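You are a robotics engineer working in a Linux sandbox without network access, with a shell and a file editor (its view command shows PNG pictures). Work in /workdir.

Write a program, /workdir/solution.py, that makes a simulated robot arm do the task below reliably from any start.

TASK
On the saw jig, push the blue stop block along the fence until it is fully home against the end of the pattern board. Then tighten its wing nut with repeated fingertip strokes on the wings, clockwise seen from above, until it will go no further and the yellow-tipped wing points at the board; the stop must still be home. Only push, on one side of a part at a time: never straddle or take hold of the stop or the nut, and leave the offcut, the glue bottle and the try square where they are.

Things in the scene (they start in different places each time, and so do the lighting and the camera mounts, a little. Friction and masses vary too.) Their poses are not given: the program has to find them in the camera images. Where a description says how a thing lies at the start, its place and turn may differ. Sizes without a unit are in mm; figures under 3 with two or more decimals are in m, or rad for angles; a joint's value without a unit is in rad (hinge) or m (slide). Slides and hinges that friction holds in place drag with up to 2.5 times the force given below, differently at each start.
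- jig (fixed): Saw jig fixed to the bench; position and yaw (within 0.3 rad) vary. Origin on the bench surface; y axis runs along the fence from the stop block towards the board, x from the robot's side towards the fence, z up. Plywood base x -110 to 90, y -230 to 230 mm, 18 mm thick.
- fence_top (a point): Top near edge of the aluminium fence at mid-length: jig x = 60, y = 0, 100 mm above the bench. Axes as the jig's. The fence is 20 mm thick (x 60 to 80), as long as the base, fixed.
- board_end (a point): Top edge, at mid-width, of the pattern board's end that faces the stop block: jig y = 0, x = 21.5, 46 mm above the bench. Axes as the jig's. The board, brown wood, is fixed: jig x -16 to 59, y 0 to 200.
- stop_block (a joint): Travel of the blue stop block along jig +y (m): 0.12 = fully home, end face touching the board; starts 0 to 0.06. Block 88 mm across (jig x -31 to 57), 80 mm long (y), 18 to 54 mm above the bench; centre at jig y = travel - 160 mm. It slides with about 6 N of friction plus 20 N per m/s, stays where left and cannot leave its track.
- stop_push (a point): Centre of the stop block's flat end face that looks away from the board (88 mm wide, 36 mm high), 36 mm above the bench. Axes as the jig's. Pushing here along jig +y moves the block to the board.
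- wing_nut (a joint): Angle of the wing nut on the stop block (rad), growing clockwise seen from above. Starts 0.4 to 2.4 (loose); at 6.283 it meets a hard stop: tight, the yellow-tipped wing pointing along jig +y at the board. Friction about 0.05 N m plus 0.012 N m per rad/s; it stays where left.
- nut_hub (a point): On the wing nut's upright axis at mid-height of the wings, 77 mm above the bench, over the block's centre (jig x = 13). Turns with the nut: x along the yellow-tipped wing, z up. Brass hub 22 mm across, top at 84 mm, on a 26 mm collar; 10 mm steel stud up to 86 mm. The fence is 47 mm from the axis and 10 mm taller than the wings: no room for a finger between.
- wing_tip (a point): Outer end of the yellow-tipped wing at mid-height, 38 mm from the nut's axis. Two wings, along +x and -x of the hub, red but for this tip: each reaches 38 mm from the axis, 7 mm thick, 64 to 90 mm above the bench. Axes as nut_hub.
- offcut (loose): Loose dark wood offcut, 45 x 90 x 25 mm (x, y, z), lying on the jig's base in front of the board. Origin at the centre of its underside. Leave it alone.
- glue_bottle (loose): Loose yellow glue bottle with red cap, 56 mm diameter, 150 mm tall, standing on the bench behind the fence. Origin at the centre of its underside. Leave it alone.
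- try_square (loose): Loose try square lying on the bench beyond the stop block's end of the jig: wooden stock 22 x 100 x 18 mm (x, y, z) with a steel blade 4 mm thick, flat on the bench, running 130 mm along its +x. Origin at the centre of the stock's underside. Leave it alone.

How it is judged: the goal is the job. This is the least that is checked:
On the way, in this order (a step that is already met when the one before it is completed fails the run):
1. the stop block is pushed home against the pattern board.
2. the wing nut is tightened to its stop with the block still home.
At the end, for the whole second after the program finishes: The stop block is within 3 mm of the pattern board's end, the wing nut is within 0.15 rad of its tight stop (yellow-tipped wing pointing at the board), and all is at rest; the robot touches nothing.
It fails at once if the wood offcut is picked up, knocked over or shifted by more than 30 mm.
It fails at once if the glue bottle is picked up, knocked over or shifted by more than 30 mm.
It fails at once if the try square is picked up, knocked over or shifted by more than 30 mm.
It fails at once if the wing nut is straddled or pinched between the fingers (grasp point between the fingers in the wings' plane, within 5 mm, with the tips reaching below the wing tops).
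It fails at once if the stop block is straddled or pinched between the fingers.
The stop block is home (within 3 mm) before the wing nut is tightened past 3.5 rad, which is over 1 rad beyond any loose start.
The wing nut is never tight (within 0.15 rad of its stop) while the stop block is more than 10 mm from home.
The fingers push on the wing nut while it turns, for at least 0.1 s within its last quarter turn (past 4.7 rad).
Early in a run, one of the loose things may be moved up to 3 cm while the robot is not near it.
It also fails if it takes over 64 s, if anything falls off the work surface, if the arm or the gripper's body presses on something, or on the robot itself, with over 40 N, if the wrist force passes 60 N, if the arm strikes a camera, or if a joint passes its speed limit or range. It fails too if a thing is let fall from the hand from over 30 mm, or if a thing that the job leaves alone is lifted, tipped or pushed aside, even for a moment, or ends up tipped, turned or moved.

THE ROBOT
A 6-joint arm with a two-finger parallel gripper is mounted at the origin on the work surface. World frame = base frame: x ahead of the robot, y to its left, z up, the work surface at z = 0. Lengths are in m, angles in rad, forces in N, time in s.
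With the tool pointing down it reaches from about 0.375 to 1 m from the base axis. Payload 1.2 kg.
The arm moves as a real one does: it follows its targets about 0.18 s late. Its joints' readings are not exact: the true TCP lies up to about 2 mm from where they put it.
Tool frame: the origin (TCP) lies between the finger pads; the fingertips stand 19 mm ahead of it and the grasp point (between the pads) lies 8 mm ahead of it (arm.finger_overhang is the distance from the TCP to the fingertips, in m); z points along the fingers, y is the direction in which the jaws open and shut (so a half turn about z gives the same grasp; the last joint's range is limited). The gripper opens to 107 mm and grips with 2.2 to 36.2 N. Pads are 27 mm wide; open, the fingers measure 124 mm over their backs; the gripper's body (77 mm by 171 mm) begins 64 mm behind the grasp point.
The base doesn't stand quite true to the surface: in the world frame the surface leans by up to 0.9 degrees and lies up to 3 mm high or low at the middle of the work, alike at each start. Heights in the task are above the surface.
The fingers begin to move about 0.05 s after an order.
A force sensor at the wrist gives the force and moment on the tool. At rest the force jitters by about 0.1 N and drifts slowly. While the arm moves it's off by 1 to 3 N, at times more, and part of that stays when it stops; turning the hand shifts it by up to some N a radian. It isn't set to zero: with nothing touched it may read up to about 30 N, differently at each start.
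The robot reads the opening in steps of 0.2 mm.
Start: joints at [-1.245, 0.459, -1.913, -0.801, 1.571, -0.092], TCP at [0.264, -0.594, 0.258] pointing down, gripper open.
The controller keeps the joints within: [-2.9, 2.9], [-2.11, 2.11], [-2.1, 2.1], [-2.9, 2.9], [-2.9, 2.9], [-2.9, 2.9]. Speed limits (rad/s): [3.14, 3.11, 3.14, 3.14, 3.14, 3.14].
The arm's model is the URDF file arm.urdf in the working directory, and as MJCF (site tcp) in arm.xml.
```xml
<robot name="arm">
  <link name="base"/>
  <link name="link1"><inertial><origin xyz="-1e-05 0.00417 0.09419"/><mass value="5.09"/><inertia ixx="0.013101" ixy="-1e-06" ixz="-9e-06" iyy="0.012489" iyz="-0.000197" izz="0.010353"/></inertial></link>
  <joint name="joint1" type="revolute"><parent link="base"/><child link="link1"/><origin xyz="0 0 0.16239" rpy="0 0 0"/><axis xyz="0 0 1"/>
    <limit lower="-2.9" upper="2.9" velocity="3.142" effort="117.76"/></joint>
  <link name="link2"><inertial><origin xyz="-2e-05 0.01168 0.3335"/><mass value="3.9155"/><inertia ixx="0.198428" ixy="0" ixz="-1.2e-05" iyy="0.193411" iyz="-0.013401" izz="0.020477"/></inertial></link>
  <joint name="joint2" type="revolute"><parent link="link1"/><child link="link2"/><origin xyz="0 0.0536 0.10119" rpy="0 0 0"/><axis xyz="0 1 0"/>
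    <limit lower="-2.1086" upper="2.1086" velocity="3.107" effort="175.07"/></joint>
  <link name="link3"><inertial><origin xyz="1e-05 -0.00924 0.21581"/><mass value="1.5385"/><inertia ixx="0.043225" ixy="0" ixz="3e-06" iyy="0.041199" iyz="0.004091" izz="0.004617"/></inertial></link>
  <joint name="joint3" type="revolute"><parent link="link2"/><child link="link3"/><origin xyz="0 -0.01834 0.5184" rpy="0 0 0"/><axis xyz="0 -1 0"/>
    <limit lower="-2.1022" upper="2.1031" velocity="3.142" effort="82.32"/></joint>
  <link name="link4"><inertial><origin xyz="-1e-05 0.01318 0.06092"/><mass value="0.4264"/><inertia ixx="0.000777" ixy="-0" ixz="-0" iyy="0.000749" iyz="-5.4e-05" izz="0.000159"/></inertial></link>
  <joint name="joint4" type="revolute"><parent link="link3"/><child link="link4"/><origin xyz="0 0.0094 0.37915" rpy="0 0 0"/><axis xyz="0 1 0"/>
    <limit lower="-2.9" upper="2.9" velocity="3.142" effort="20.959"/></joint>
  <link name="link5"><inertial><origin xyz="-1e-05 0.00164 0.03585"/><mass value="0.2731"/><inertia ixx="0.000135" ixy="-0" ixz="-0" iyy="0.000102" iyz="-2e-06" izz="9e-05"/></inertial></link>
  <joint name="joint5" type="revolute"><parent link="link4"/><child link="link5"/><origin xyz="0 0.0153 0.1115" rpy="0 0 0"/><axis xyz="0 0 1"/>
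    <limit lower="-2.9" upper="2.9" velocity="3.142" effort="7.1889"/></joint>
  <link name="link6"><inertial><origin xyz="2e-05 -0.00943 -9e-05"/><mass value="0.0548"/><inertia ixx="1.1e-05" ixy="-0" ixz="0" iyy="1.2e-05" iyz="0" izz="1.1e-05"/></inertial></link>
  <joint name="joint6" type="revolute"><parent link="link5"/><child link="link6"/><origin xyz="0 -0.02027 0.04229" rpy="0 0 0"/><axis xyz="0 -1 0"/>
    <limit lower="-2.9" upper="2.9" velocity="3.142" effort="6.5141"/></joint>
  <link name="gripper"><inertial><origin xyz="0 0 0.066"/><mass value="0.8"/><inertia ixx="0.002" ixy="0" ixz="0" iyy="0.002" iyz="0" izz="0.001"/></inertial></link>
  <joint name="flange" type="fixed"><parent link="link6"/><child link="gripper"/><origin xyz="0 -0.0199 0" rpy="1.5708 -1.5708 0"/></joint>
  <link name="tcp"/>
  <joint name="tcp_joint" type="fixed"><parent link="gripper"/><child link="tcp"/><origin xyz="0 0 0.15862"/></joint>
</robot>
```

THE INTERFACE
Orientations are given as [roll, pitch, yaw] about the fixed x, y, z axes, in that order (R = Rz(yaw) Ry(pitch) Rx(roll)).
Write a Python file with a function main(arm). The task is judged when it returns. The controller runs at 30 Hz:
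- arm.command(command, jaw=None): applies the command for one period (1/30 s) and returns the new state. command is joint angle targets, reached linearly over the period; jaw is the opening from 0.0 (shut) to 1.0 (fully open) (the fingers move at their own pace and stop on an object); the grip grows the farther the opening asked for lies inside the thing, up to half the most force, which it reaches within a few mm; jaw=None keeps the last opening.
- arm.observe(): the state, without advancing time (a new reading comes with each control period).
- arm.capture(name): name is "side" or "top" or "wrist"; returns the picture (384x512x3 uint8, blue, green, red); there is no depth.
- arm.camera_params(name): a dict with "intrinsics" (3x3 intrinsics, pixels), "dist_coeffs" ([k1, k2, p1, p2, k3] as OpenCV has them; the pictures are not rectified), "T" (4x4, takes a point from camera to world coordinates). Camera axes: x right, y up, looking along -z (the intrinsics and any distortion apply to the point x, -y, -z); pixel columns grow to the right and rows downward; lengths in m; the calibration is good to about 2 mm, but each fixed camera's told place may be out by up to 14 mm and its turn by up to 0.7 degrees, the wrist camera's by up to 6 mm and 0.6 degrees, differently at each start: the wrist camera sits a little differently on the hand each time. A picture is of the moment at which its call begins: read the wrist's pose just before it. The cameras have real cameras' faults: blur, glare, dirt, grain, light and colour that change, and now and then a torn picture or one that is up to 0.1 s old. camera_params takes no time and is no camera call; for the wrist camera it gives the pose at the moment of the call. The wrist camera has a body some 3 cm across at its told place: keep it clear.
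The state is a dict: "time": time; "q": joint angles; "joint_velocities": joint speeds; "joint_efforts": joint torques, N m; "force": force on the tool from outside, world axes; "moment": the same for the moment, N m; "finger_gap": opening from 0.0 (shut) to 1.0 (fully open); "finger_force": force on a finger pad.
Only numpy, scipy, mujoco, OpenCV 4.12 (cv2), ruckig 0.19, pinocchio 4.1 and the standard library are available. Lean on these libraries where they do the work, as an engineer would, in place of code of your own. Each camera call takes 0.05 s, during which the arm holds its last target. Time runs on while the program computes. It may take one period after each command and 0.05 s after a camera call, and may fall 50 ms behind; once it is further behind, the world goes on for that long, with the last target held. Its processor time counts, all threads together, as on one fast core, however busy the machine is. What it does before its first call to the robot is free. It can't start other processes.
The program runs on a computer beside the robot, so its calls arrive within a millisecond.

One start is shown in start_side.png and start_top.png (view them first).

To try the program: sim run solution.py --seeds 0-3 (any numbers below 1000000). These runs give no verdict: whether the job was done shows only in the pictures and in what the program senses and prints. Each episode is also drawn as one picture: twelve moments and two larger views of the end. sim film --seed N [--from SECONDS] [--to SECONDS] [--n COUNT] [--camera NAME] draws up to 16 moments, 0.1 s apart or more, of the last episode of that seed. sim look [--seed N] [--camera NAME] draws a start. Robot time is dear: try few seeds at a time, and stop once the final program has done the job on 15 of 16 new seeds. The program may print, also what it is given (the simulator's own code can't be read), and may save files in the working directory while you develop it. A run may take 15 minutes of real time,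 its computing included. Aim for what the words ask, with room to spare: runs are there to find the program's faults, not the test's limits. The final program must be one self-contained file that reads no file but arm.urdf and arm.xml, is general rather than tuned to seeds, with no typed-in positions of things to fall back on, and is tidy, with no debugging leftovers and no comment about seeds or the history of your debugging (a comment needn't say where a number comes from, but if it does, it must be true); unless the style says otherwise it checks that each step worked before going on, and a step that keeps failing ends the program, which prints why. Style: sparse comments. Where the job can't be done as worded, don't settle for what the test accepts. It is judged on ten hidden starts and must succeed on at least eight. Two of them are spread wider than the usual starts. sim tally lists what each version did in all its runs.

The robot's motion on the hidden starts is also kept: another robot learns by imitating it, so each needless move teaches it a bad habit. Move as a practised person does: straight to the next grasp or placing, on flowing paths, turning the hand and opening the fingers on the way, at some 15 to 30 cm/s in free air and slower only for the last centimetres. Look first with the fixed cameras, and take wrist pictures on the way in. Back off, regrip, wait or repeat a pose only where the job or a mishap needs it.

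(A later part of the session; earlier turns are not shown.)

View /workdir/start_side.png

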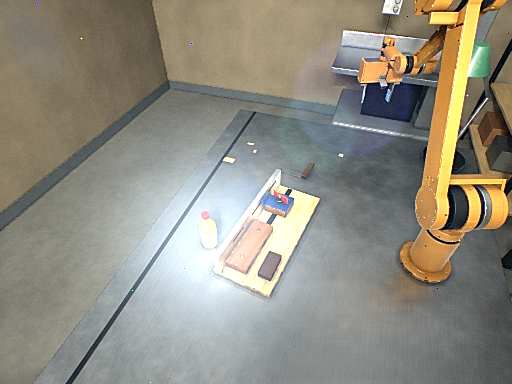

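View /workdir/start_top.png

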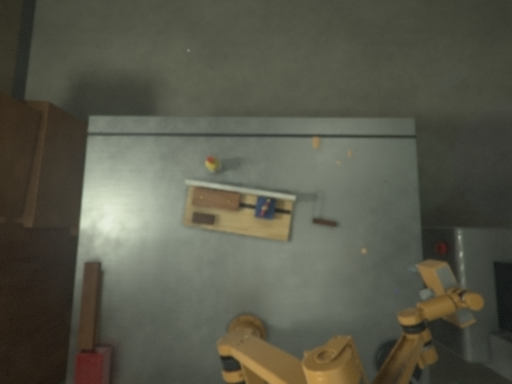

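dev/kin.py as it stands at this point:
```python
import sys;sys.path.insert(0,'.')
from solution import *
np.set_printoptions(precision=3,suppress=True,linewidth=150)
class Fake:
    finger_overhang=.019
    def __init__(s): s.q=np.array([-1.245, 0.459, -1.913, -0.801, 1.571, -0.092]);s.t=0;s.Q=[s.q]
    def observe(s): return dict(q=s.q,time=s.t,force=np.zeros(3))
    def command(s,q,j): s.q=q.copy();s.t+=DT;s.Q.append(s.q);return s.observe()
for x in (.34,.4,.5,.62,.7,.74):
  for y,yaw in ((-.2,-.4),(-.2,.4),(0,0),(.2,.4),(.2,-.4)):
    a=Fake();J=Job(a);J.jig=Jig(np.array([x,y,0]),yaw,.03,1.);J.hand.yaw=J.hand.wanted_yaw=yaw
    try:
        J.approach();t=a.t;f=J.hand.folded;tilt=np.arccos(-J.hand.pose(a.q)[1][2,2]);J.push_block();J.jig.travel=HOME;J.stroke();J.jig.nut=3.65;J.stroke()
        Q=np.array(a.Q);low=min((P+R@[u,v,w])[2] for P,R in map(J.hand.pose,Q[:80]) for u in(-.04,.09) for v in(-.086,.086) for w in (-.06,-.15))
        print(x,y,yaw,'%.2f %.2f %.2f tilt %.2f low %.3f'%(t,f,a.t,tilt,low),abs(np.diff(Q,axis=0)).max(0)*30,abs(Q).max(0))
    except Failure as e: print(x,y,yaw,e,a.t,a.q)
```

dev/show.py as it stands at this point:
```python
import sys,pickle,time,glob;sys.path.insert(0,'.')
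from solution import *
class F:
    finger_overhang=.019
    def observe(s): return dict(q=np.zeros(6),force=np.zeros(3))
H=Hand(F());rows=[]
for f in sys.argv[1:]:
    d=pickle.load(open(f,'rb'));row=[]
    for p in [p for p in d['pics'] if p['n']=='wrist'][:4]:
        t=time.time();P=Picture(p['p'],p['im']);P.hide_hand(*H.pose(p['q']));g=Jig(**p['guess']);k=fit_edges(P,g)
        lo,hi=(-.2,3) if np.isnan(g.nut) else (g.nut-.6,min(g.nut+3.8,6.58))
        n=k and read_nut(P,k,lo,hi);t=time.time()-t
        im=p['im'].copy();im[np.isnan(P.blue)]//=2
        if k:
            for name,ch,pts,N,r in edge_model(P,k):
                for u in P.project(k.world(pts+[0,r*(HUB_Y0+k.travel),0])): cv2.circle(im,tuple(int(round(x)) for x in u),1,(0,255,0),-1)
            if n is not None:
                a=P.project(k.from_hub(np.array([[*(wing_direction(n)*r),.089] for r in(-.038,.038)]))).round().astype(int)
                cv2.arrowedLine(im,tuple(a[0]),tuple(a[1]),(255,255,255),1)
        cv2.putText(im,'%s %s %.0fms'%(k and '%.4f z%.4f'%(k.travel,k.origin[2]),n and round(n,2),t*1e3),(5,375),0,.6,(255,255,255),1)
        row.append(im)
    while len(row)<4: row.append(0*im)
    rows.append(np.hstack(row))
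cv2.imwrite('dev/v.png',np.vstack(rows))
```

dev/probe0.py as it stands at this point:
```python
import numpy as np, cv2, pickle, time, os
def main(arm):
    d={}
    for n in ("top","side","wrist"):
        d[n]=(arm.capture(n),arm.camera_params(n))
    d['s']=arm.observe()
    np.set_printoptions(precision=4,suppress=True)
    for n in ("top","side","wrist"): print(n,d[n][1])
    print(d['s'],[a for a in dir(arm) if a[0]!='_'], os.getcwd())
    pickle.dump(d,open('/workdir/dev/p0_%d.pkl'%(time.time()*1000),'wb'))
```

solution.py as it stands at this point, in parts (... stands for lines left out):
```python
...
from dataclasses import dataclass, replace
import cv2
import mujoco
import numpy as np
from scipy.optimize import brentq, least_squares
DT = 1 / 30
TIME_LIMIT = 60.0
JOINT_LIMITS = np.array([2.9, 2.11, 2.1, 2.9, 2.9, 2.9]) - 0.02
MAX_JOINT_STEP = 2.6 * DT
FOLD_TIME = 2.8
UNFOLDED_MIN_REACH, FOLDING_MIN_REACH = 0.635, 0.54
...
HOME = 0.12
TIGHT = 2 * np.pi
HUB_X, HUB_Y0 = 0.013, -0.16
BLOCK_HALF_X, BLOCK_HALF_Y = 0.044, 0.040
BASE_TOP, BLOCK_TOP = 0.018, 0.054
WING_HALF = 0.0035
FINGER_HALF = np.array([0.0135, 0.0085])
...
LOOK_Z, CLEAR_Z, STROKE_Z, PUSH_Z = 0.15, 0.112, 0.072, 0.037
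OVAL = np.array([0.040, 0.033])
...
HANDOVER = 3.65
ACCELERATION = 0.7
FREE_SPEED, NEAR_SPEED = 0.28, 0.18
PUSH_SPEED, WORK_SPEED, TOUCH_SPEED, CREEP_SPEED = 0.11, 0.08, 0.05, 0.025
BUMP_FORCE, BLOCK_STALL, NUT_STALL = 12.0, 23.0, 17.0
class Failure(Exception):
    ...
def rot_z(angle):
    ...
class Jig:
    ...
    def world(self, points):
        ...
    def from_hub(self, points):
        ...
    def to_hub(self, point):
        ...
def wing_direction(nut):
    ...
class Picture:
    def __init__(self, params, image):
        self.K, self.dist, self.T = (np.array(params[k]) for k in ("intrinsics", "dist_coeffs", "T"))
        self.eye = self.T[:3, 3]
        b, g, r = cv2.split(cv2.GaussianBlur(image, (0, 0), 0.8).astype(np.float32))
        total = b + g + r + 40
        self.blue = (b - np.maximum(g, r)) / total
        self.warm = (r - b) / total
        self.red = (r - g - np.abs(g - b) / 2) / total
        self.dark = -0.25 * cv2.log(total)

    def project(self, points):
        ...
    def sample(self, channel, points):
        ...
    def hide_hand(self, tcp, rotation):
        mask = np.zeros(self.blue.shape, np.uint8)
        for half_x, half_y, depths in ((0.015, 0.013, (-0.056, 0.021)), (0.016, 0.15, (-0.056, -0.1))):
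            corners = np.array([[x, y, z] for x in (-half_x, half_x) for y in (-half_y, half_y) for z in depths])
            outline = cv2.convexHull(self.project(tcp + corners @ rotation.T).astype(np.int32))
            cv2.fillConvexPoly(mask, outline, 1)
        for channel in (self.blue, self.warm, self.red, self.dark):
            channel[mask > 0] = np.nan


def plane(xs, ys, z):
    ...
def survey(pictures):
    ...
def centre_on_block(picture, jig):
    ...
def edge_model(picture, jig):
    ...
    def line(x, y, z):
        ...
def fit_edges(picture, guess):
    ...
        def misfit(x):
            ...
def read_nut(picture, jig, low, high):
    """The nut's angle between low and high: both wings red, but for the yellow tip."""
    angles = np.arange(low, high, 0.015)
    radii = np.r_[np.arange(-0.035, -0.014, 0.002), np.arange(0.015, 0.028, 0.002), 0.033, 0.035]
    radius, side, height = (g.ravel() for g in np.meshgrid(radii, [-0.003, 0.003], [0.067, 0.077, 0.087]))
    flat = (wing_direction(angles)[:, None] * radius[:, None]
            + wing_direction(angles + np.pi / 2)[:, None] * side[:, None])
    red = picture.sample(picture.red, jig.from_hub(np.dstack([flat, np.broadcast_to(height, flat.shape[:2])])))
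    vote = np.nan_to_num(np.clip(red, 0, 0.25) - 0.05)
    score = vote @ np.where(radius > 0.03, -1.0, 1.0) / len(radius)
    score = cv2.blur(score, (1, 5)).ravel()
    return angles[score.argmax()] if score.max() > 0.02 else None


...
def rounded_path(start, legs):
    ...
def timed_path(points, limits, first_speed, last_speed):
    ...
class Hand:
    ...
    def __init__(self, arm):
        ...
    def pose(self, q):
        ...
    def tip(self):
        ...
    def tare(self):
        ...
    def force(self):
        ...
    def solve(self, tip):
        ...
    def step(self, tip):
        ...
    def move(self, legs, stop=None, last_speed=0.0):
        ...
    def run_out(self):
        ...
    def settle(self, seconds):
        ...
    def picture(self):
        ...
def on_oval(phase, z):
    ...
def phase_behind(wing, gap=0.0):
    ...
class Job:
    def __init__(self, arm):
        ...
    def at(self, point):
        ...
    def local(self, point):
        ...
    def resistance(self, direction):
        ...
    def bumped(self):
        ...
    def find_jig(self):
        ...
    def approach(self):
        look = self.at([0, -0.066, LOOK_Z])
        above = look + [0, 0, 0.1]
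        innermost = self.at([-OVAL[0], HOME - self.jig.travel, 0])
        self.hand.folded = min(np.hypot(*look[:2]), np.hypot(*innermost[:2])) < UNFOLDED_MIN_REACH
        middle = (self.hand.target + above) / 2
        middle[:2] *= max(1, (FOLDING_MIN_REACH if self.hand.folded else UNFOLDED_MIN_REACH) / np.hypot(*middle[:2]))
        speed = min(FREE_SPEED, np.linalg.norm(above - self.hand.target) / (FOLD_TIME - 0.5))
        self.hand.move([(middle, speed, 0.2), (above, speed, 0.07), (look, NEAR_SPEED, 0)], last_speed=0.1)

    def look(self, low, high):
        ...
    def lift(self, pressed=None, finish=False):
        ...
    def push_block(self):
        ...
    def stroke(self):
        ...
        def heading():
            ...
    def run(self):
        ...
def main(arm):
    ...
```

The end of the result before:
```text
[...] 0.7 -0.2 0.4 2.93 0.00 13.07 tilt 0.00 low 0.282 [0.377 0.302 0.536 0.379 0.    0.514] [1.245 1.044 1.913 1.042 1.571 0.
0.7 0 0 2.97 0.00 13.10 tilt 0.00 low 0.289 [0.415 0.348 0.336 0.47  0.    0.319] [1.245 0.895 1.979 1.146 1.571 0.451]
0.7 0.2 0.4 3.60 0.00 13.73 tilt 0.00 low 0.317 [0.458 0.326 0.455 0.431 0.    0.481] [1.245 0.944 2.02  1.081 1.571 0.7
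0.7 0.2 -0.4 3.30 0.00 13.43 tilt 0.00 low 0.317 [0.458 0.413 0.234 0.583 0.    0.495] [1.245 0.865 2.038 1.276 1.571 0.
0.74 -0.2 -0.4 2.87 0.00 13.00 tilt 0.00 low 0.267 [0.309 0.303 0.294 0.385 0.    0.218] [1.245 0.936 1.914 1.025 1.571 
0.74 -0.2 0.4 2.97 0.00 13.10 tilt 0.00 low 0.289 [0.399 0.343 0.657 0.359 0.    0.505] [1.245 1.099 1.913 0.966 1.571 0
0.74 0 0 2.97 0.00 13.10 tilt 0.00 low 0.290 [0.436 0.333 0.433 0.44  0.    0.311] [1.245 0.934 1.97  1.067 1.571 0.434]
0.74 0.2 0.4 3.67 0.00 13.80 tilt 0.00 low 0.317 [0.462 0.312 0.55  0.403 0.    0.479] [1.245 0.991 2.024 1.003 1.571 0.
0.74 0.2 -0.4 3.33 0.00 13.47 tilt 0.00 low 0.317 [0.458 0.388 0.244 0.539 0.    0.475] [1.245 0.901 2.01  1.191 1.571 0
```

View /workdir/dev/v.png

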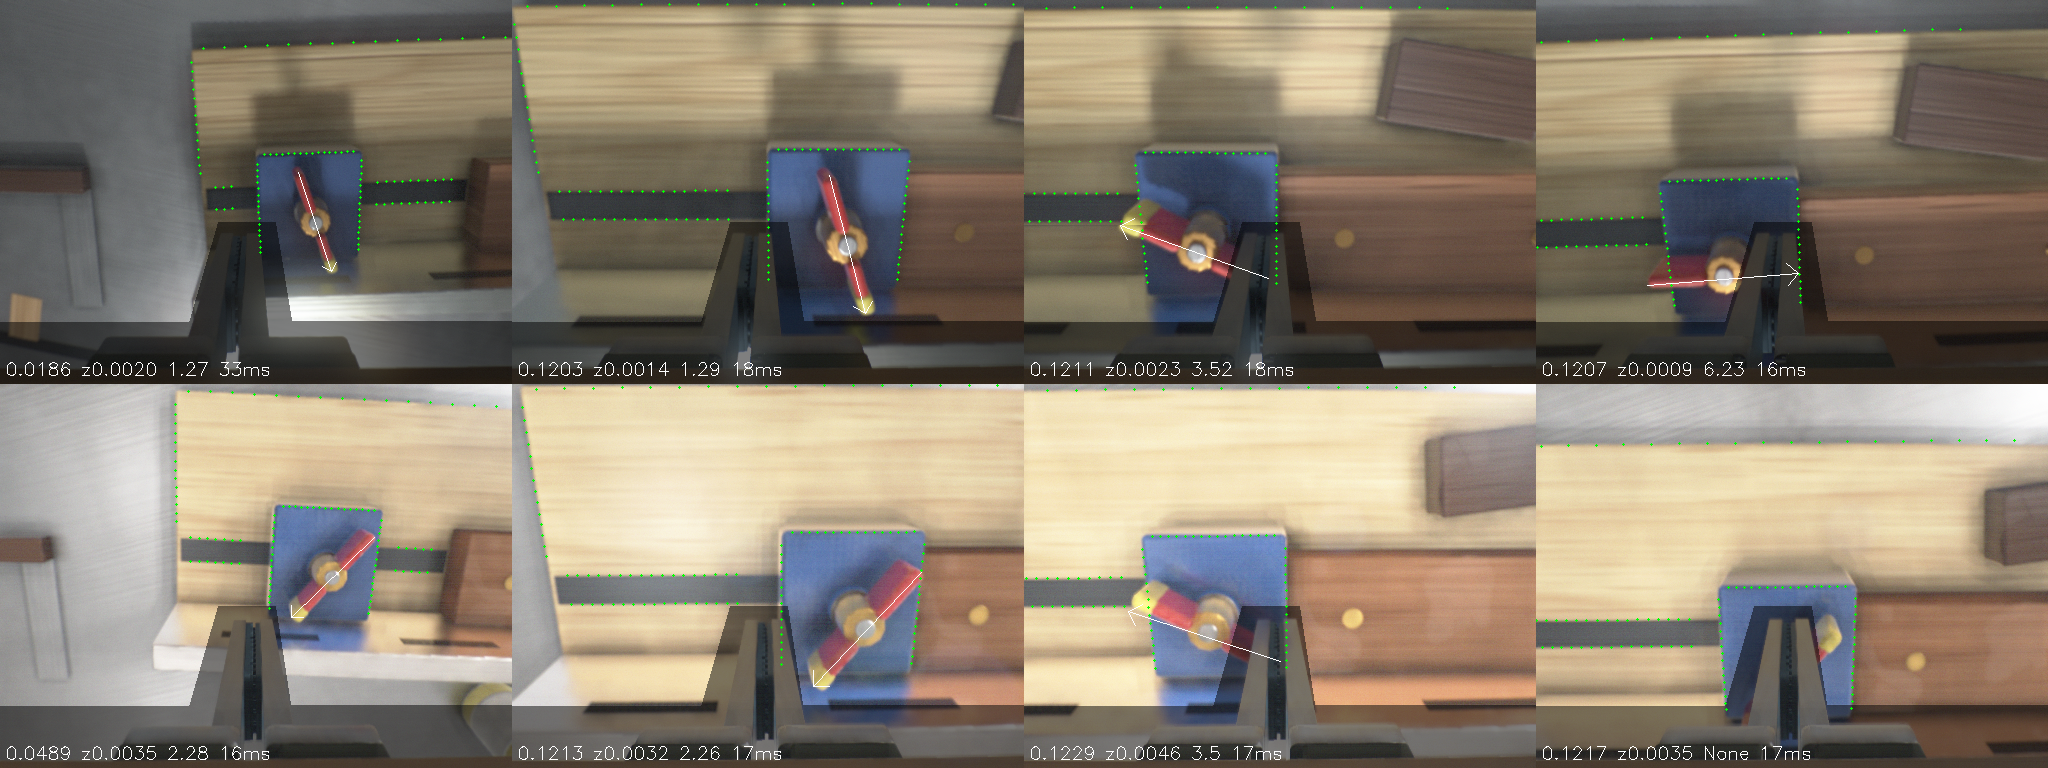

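```bash
cd /workdir; python3 - <<'E'
s=open('solution.py').read()
def rep(a,b):
    global s
    assert s.count(a)==1,a
    s=s.replace(a,b)
rep('''        self.dark =''','''        self.yellow = (2 * g - r - b) / total
        self.dark =''')
rep("self.red, self.dark)","self.red, self.yellow, self.dark)")
i=s.index("    radii = np.r_"); j=s.index("    return angles[score")
s=s[:i]+'''    radii = np.r_[np.arange(-0.036, -0.013, 0.002), np.arange(0.014, 0.037, 0.002)]
    radius, side, height = (g.ravel() for g in np.meshgrid(radii, [-0.003, 0.003], [0.066, 0.077, 0.088]))
    flat = (wing_direction(angles)[:, None] * radius[:, None]
            + wing_direction(angles + np.pi / 2)[:, None] * side[:, None])
    points = jig.from_hub(np.dstack([flat, np.broadcast_to(height, flat.shape[:2])]))
    red = np.clip(picture.sample(picture.red, points) / 0.15, 0, 1)
    yellow = np.clip((picture.sample(picture.yellow, points) - 0.06) / 0.06, 0, 1)
    paint = np.where(radius > 0.032, yellow, np.where(radius > 0.022, np.maximum(red, yellow), red))
    score = cv2.blur(np.nan_to_num(paint - 0.3).mean(1), (1, 5)).ravel()
'''+s[j:]
rep("score.max() > 0.02 else","score.max() > 0.1 else")
rep("middle = (self.hand.target + above) / 2","middle = (self.hand.target + above) / 2 + [0, 0, 0.03]")
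open('solution.py','w').write(s)
E
python3 dev/kin.py | grep -v tilt; python3 dev/show.py dev/r_*; cp dev/v.png dev/v2.png; mkdir -p dev/old; mv dev/r_* dev/old
cat solution.py dev/tail.py > dev/run.py; sim run dev/run.py --seeds 2-5;python3 dev/show.py dev/r_*
```

View /workdir/dev/v2.png

View /workdir/dev/v.png

```text
0.34 0 0 the jig is out of the arm's reach 8.033333333333315 [-0.354  0.732 -2.08   1.897 -1.571 -0.354]
0.34 0.2 -0.4 the jig is out of the arm's reach 1.3333333333333341 [-0.433  0.412 -2.067  0.552  0.112 -0.065]
0.4 0.2 -0.4 the jig is out of the arm's reach 1.466666666666668 [-0.345  0.403 -2.08   0.763 -0.112 -0.014]
seed 2: ran (13.7 s)
  peaks (forces smoothed over 0.04 s; joint_speed as a share of its limit): {'wrist_N': 30.59, 'joint_speed': 0.63}
  printed:
    find_jig   0.00-0.10 None [0.4874 0.0632] yaw -0.125 trav 0.0300 nut nan off 
    look       3.00-3.05 None [0.4703 0.0437] yaw -0.236 trav 0.0349 nut 1.855 off 
    push_block 3.05-6.15 True [0.4703 0.0437] yaw -0.236 trav 0.1200 nut 1.855 off [-0.0007 -0.0028]
    look       6.15-6.20 None [0.4709 0.042 ] yaw -0.228 trav 0.1205 nut 1.835 off 
    stroke     6.20-8.47 False [0.4709 0.042 ] yaw -0.228 trav 0.1205 nut 1.835 off 
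    look       8.47-8.52 None [0.4719 0.0418] yaw -0.231 trav 0.1213 nut 3.545 off 
    stroke     8.52-12.15 True [0.4719 0.0418] yaw -0.231 trav 0.1213 nut 3.545 off 
    look       12.15-12.20 None [0.4716 0.0419] yaw -0.231 trav 0.1218 nut 6.275 off 
    Done: the stop block is home and the wing nut is tight.
    1799215269_277
seed 3: ran (15.95 s)
  peaks (forces smoothed over 0.04 s; joint_speed as a share of its limit): {'wrist_N': 30.84, 'joint_speed': 0.63}
  printed:
    find_jig   0.00-0.10 None [0.4417 0.1023] yaw 0.050 trav 0.0300 nut nan off 
    look       3.03-3.08 None [0.441  0.1243] yaw 0.060 trav 0.0058 nut 1.300 off 
    push_block 3.08-6.42 True [0.441  0.1243] yaw 0.060 trav 0.1200 nut 1.300 off [-0.      0.0003]
    look       6.42-6.47 None [0.4421 0.1268] yaw 0.073 trav 0.1182 nut 1.280 off 
    stroke     6.47-8.97 False [0.4421 0.1268] yaw 0.073 trav 0.1182 nut 1.280 off 
    look       8.97-9.02 None [0.4439 0.127 ] yaw 0.065 trav 0.1199 nut 3.290 off 
    stroke     9.02-10.52 False [0.4439 0.127 ] yaw 0.065 trav 0.1199 nut 3.290 off 
    look       10.52-10.57 None [0.444  0.1269] yaw 0.064 trav 0.1197 nut 3.365 off 
    stroke     10.57-14.40 True [0.444  0.1269] yaw 0.064 trav 0.1197 nut 3.365 off 
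    look       14.40-14.45 None [0.4435 0.1269] yaw 0.066 trav 0.1197 nut 6.275 off 
    Done: the stop block is home and the wing nut is tight.
    1799215270_704
seed 4: ran (7.47 s)
  peaks (forces smoothed over 0.04 s; joint_speed as a share of its limit): {'wrist_N': 0.82, 'joint_speed': 0.18}
  printed:
    find_jig   0.00-0.10 None [0.6469 0.277 ] yaw 0.600 trav 0.0300 nut nan off 
    Stopped: the wrist camera cannot make out the stop block and its nut
    1799215265_446
seed 5: ran (18.1 s)
  peaks (forces smoothed over 0.04 s; joint_speed as a share of its limit): {'wrist_N': 30.07, 'joint_speed': 0.65}
  printed:
    find_jig   0.00-0.10 None [0.5841 0.0608] yaw -0.125 trav 0.0000 nut nan off 
    look       3.00-3.05 None [0.56   0.0532] yaw -0.120 trav 0.0027 nut 1.150 off 
    push_block 3.05-6.42 True [0.56   0.0532] yaw -0.120 trav 0.1200 nut 1.150 off [-0.0003 -0.0022]
    look       6.42-6.47 None [0.561  0.0522] yaw -0.112 trav 0.1209 nut 1.160 off 
    stroke     6.47-9.00 False [0.561  0.0522] yaw -0.112 trav 0.1209 nut 1.160 off 
    look       9.00-9.05 None [0.5621 0.0521] yaw -0.117 trav 0.1222 nut 3.200 off 
    stroke     9.05-10.55 False [0.5621 0.0521] yaw -0.117 trav 0.1222 nut 3.200 off 
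    look       10.55-10.60 None [0.5622 0.0521] yaw -0.118 trav 0.1222 nut 3.215 off 
    stroke     10.60-12.10 False [0.5622 0.0521] yaw -0.118 trav 0.1222 nut 3.215 off 
    look       12.10-12.15 None [0.5622 0.0521] yaw -0.118 trav 0.1223 nut 3.230 off 
    stroke     12.15-13.65 False [0.5622 0.0521] yaw -0.118 trav 0.1223 nut 3.230 off 
    look       13.65-13.70 None [0.5622 0.0521] yaw -0.118 trav 0.1223 nut 3.230 off 
    stroke     13.70-15.20 False [0.5622 0.0521] yaw -0.118 trav 0.1223 nut 3.230 off 
    look       15.20-15.25 None [0.5628 0.0521] yaw -0.118 trav 0.1222 nut 3.215 off 
    stroke     15.25-16.75 False [0.5628 0.0521] yaw -0.118 trav 0.1222 nut 3.215 off 
    look       16.75-16.80 None [0.5623 0.0521] yaw -0.119 trav 0.1222 nut 3.245 off 
    Stopped: the wing nut will not tighten
    1799215272_997
seed 2 drawn, picture: /workdir/pics/film_12_2.png
seed 3 drawn, picture: /workdir/pics/film_12_3.png
seed 4 drawn, picture: /workdir/pics/film_12_4.png
seed 5 drawn, picture: /workdir/pics/film_12_5.png
4 run
```

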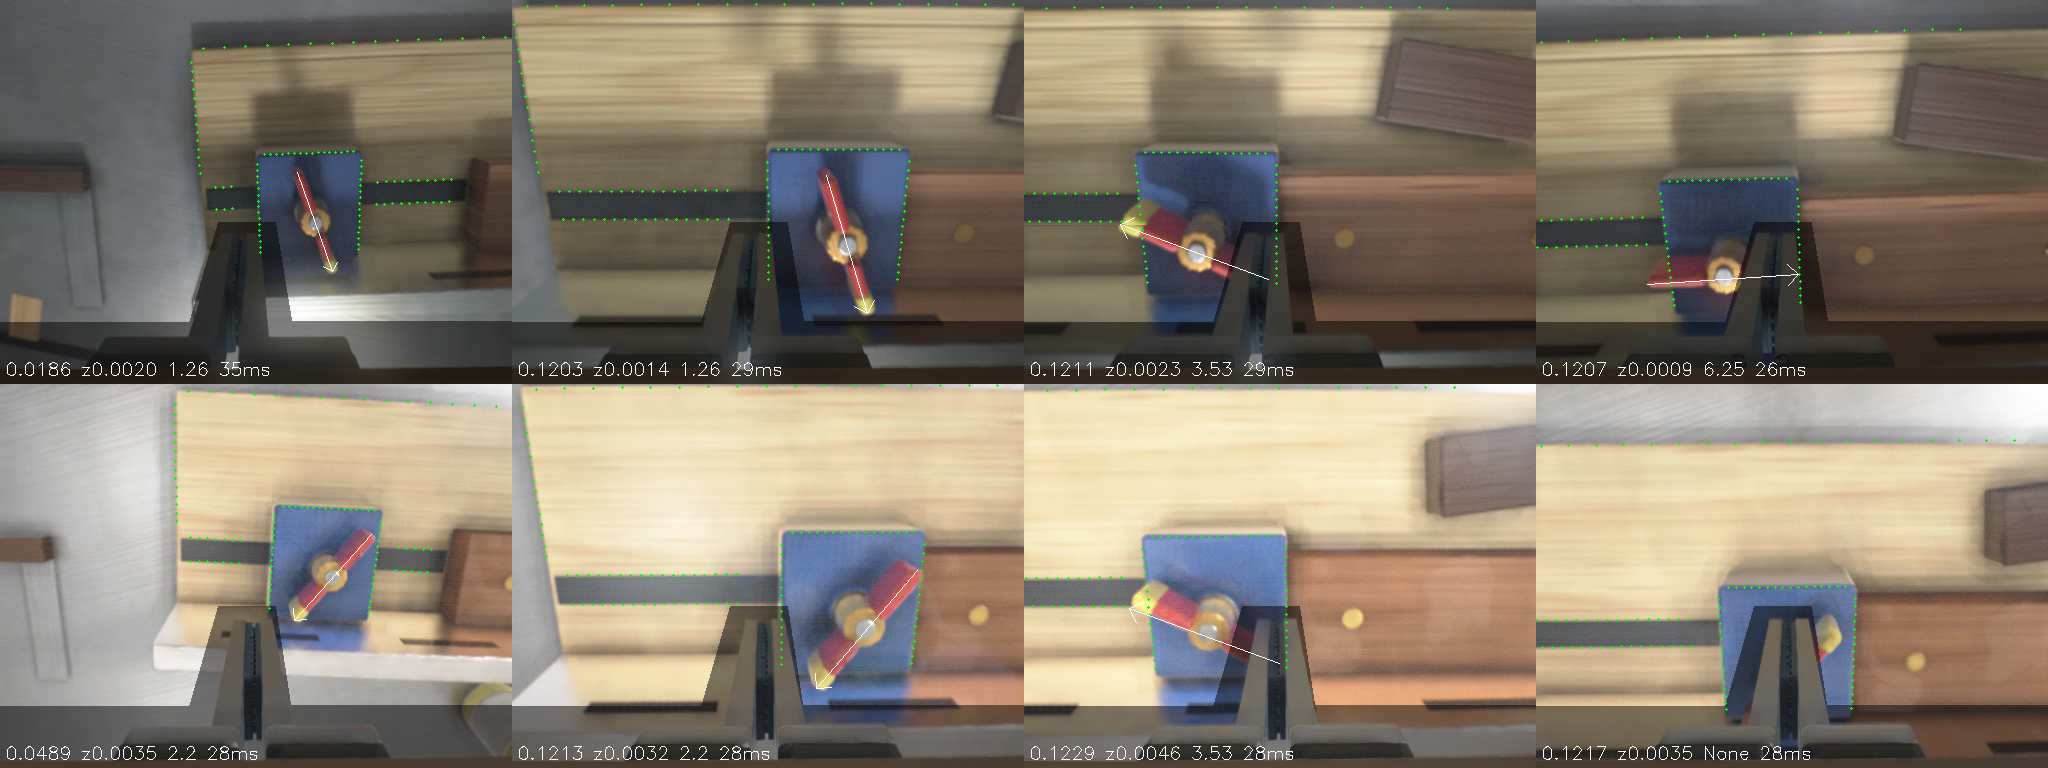

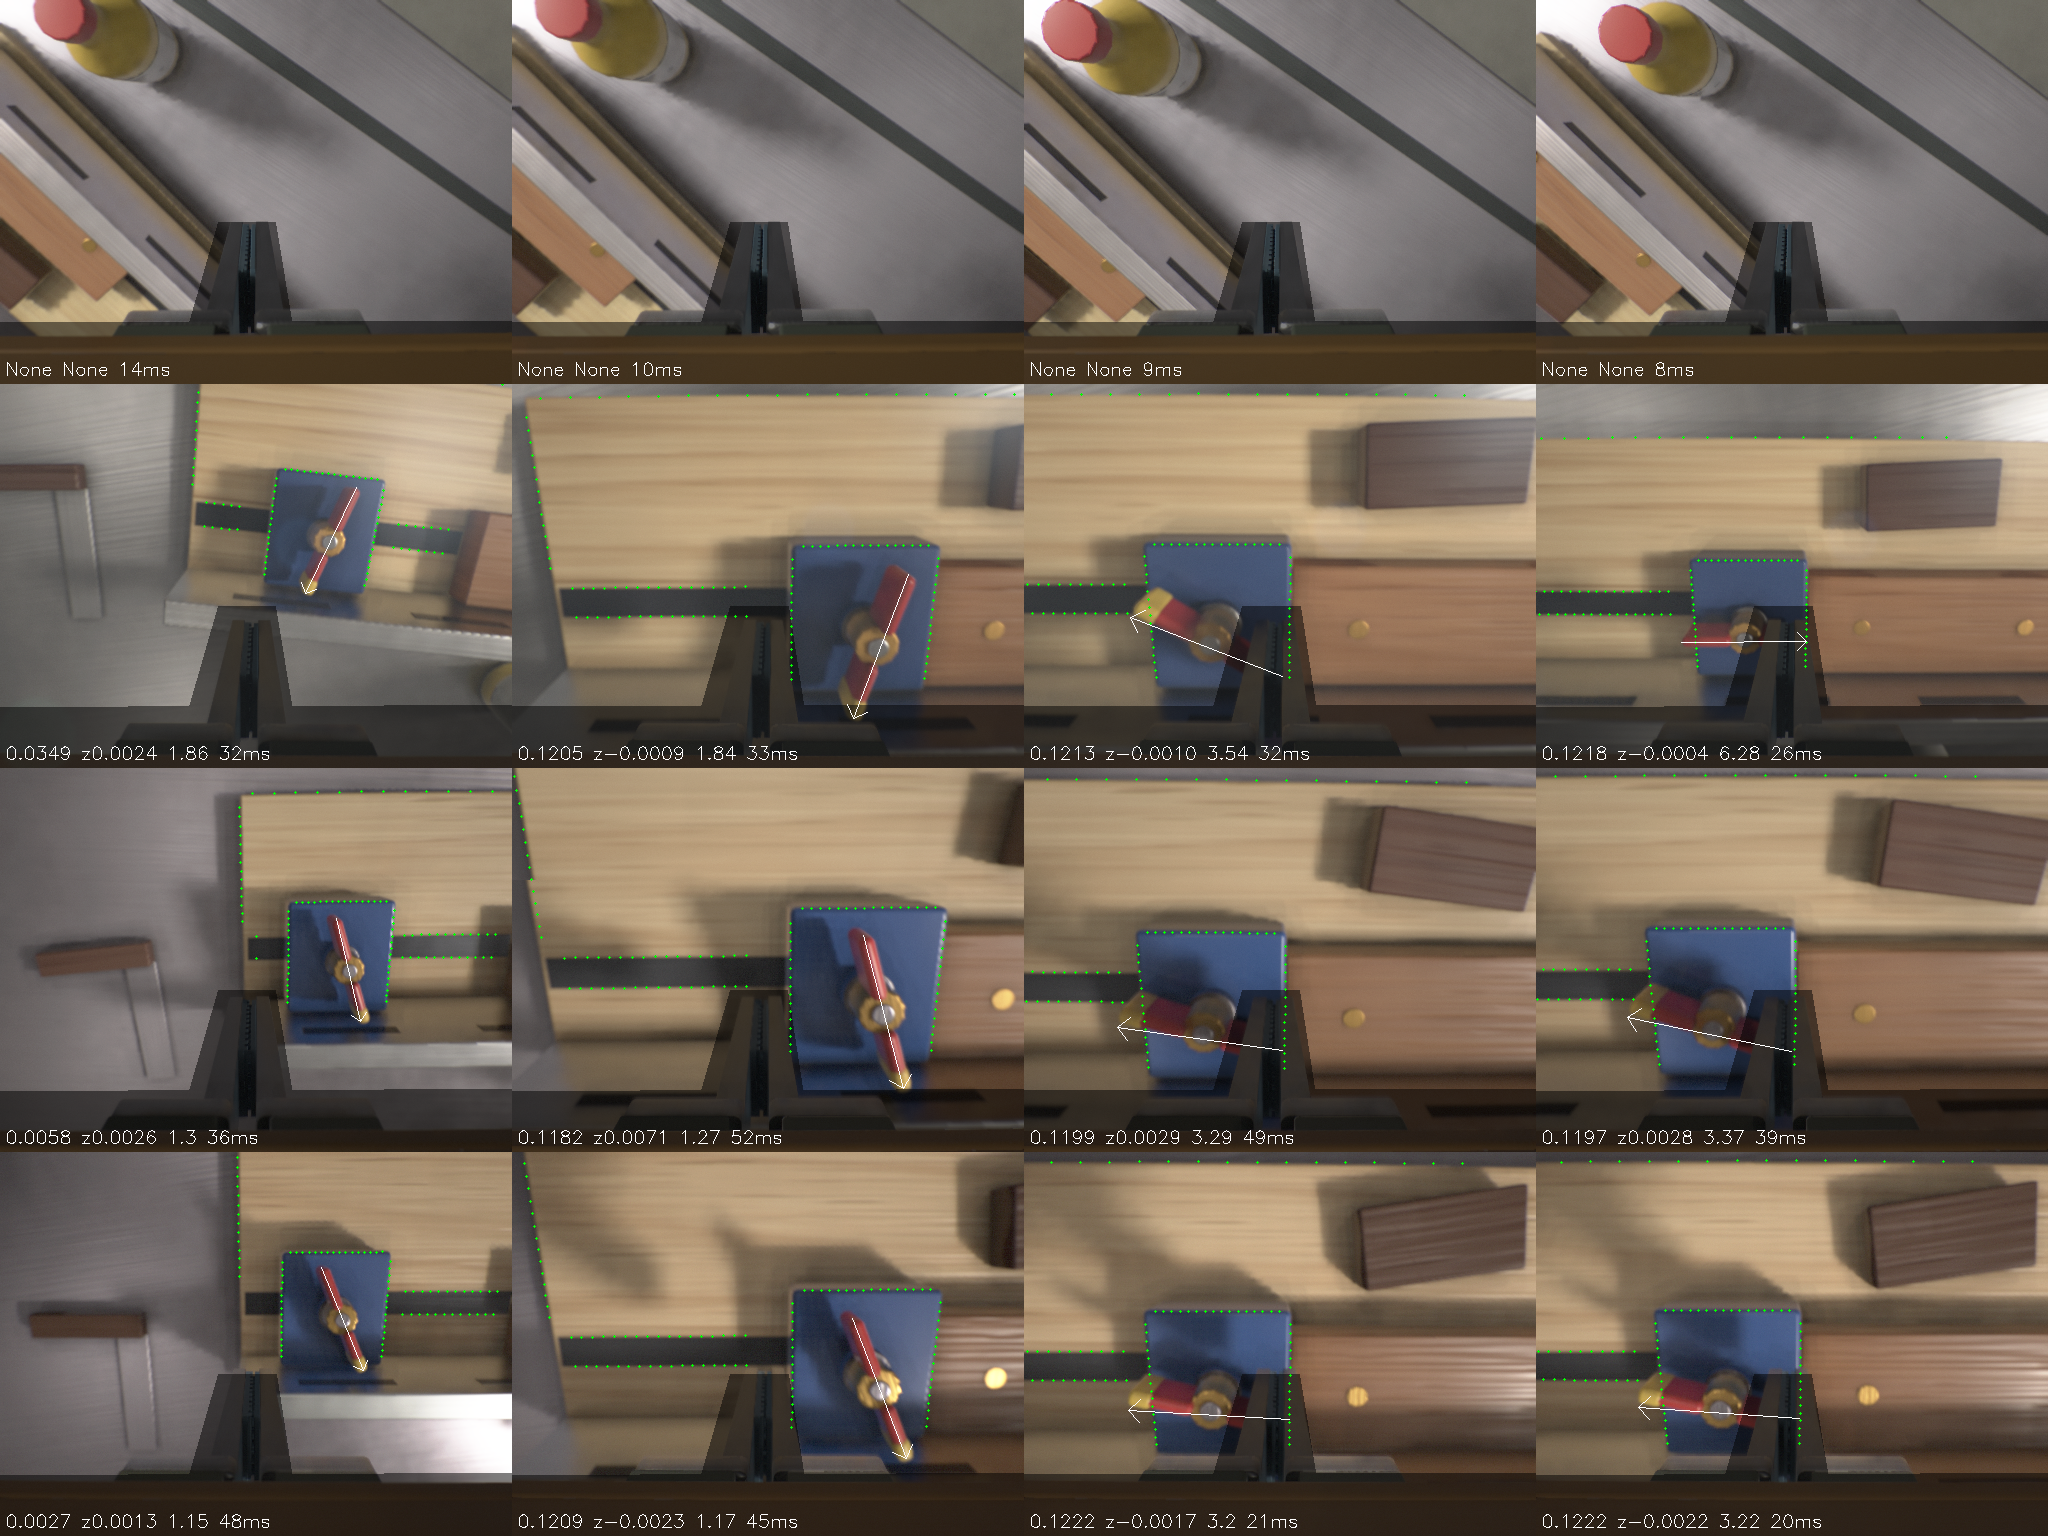

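```bash
cd /workdir; mv dev/p0_* dev/old; sed -i '/print/d' dev/probe0.py; sed -i 's/%(time.time()\*1000)/%(d["top"][0].sum())/' dev/probe0.py; sim run dev/probe0.py --seeds 0-19 | grep -c ran; cat > dev/g.py <<'E'
import sys,pickle,time,glob;sys.path.insert(0,'.')
from solution import *
T=[];W=[]
for n,f in enumerate(sorted(glob.glob('dev/p0_*'))):
    d=pickle.load(open(f,'rb'));ps=[Picture(d[n][1],d[n][0]) for n in('top','side')];t=time.time();j=survey(ps);print(n,j and (j.origin.round(3),round(j.yaw,2),round(j.travel,3)),round(time.time()-t,3))
    ims=[]
    for P,k in zip(ps,('top','side')):
        im=d[k][0].copy()
        if j:
            cv2.polylines(im,[P.project(j.world([[-.11,-.23,.018],[.09,-.23,.018],[.09,.23,.018],[-.11,.23,.018]])).round().astype(np.int32)],True,(0,255,0))
            cv2.circle(im,tuple(P.project(j.from_hub([0,0,.054])).round().astype(int)),2,(0,255,255),-1)
        ims.append(im[120:320,140:380])
    im=np.hstack(ims);cv2.putText(im,str(n),(5,20),0,.7,(255,255,255),2);T.append(im);W.append(d['wrist'][0][190:])
g=lambda L:np.vstack([np.hstack(L[i:i+4]) for i in range(0,len(L)//4*4,4)])
cv2.imwrite('dev/v.png',g(T));cv2.imwrite('dev/v2.png',g(W))
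E
python3 dev/g.py
```

View /workdir/dev/v.png

View /workdir/dev/v2.png

```text
20
0 (array([0.605, 0.03 , 0.   ]), np.float64(0.15), np.float64(0.06)) 0.042
1 (array([0.487, 0.063, 0.   ]), np.float64(-0.12), np.float64(0.03)) 0.039
2 (array([0.543, 0.187, 0.   ]), np.float64(-0.25), np.float64(0.03)) 0.038
3 (array([0.574, 0.077, 0.   ]), np.float64(0.25), np.float64(0.03)) 0.037
4 (array([0.501, 0.188, 0.   ]), np.float64(0.0), np.float64(0.0)) 0.037
5 (array([0.647, 0.277, 0.   ]), np.float64(0.6), np.float64(0.03)) 0.038
6 (array([0.552, 0.139, 0.   ]), np.float64(0.33), np.float64(0.06)) 0.04
7 (array([ 0.558, -0.034,  0.   ]), np.float64(-0.05), np.float64(0.06)) 0.039
8 (array([0.503, 0.217, 0.   ]), np.float64(-0.12), np.float64(0.03)) 0.036
9 (array([0.584, 0.061, 0.   ]), np.float64(-0.12), np.float64(0.0)) 0.036
10 (array([0.459, 0.004, 0.   ]), np.float64(-0.07), np.float64(0.03)) 0.036
11 (array([0.472, 0.03 , 0.   ]), np.float64(-0.05), np.float64(0.03)) 0.038
12 (array([0.442, 0.102, 0.   ]), np.float64(0.05), np.float64(0.03)) 0.038
13 (array([0.635, 0.008, 0.   ]), np.float64(-0.1), np.float64(0.03)) 0.038
14 (array([0.492, 0.131, 0.   ]), np.float64(-0.2), np.float64(0.03)) 0.037
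15 (array([0.538, 0.235, 0.   ]), np.float64(-0.2), np.float64(0.03)) 0.036
16 (array([ 0.426, -0.052,  0.   ]), np.float64(-0.22), np.float64(0.06)) 0.036
17 (array([0.51 , 0.117, 0.   ]), np.float64(-0.22), np.float64(0.06)) 0.036
18 (array([0.521, 0.115, 0.   ]), np.float64(0.2), np.float64(0.06)) 0.036
19 (array([ 0.6  , -0.023,  0.   ]), np.float64(-0.2), np.float64(0.03)) 0.036
```

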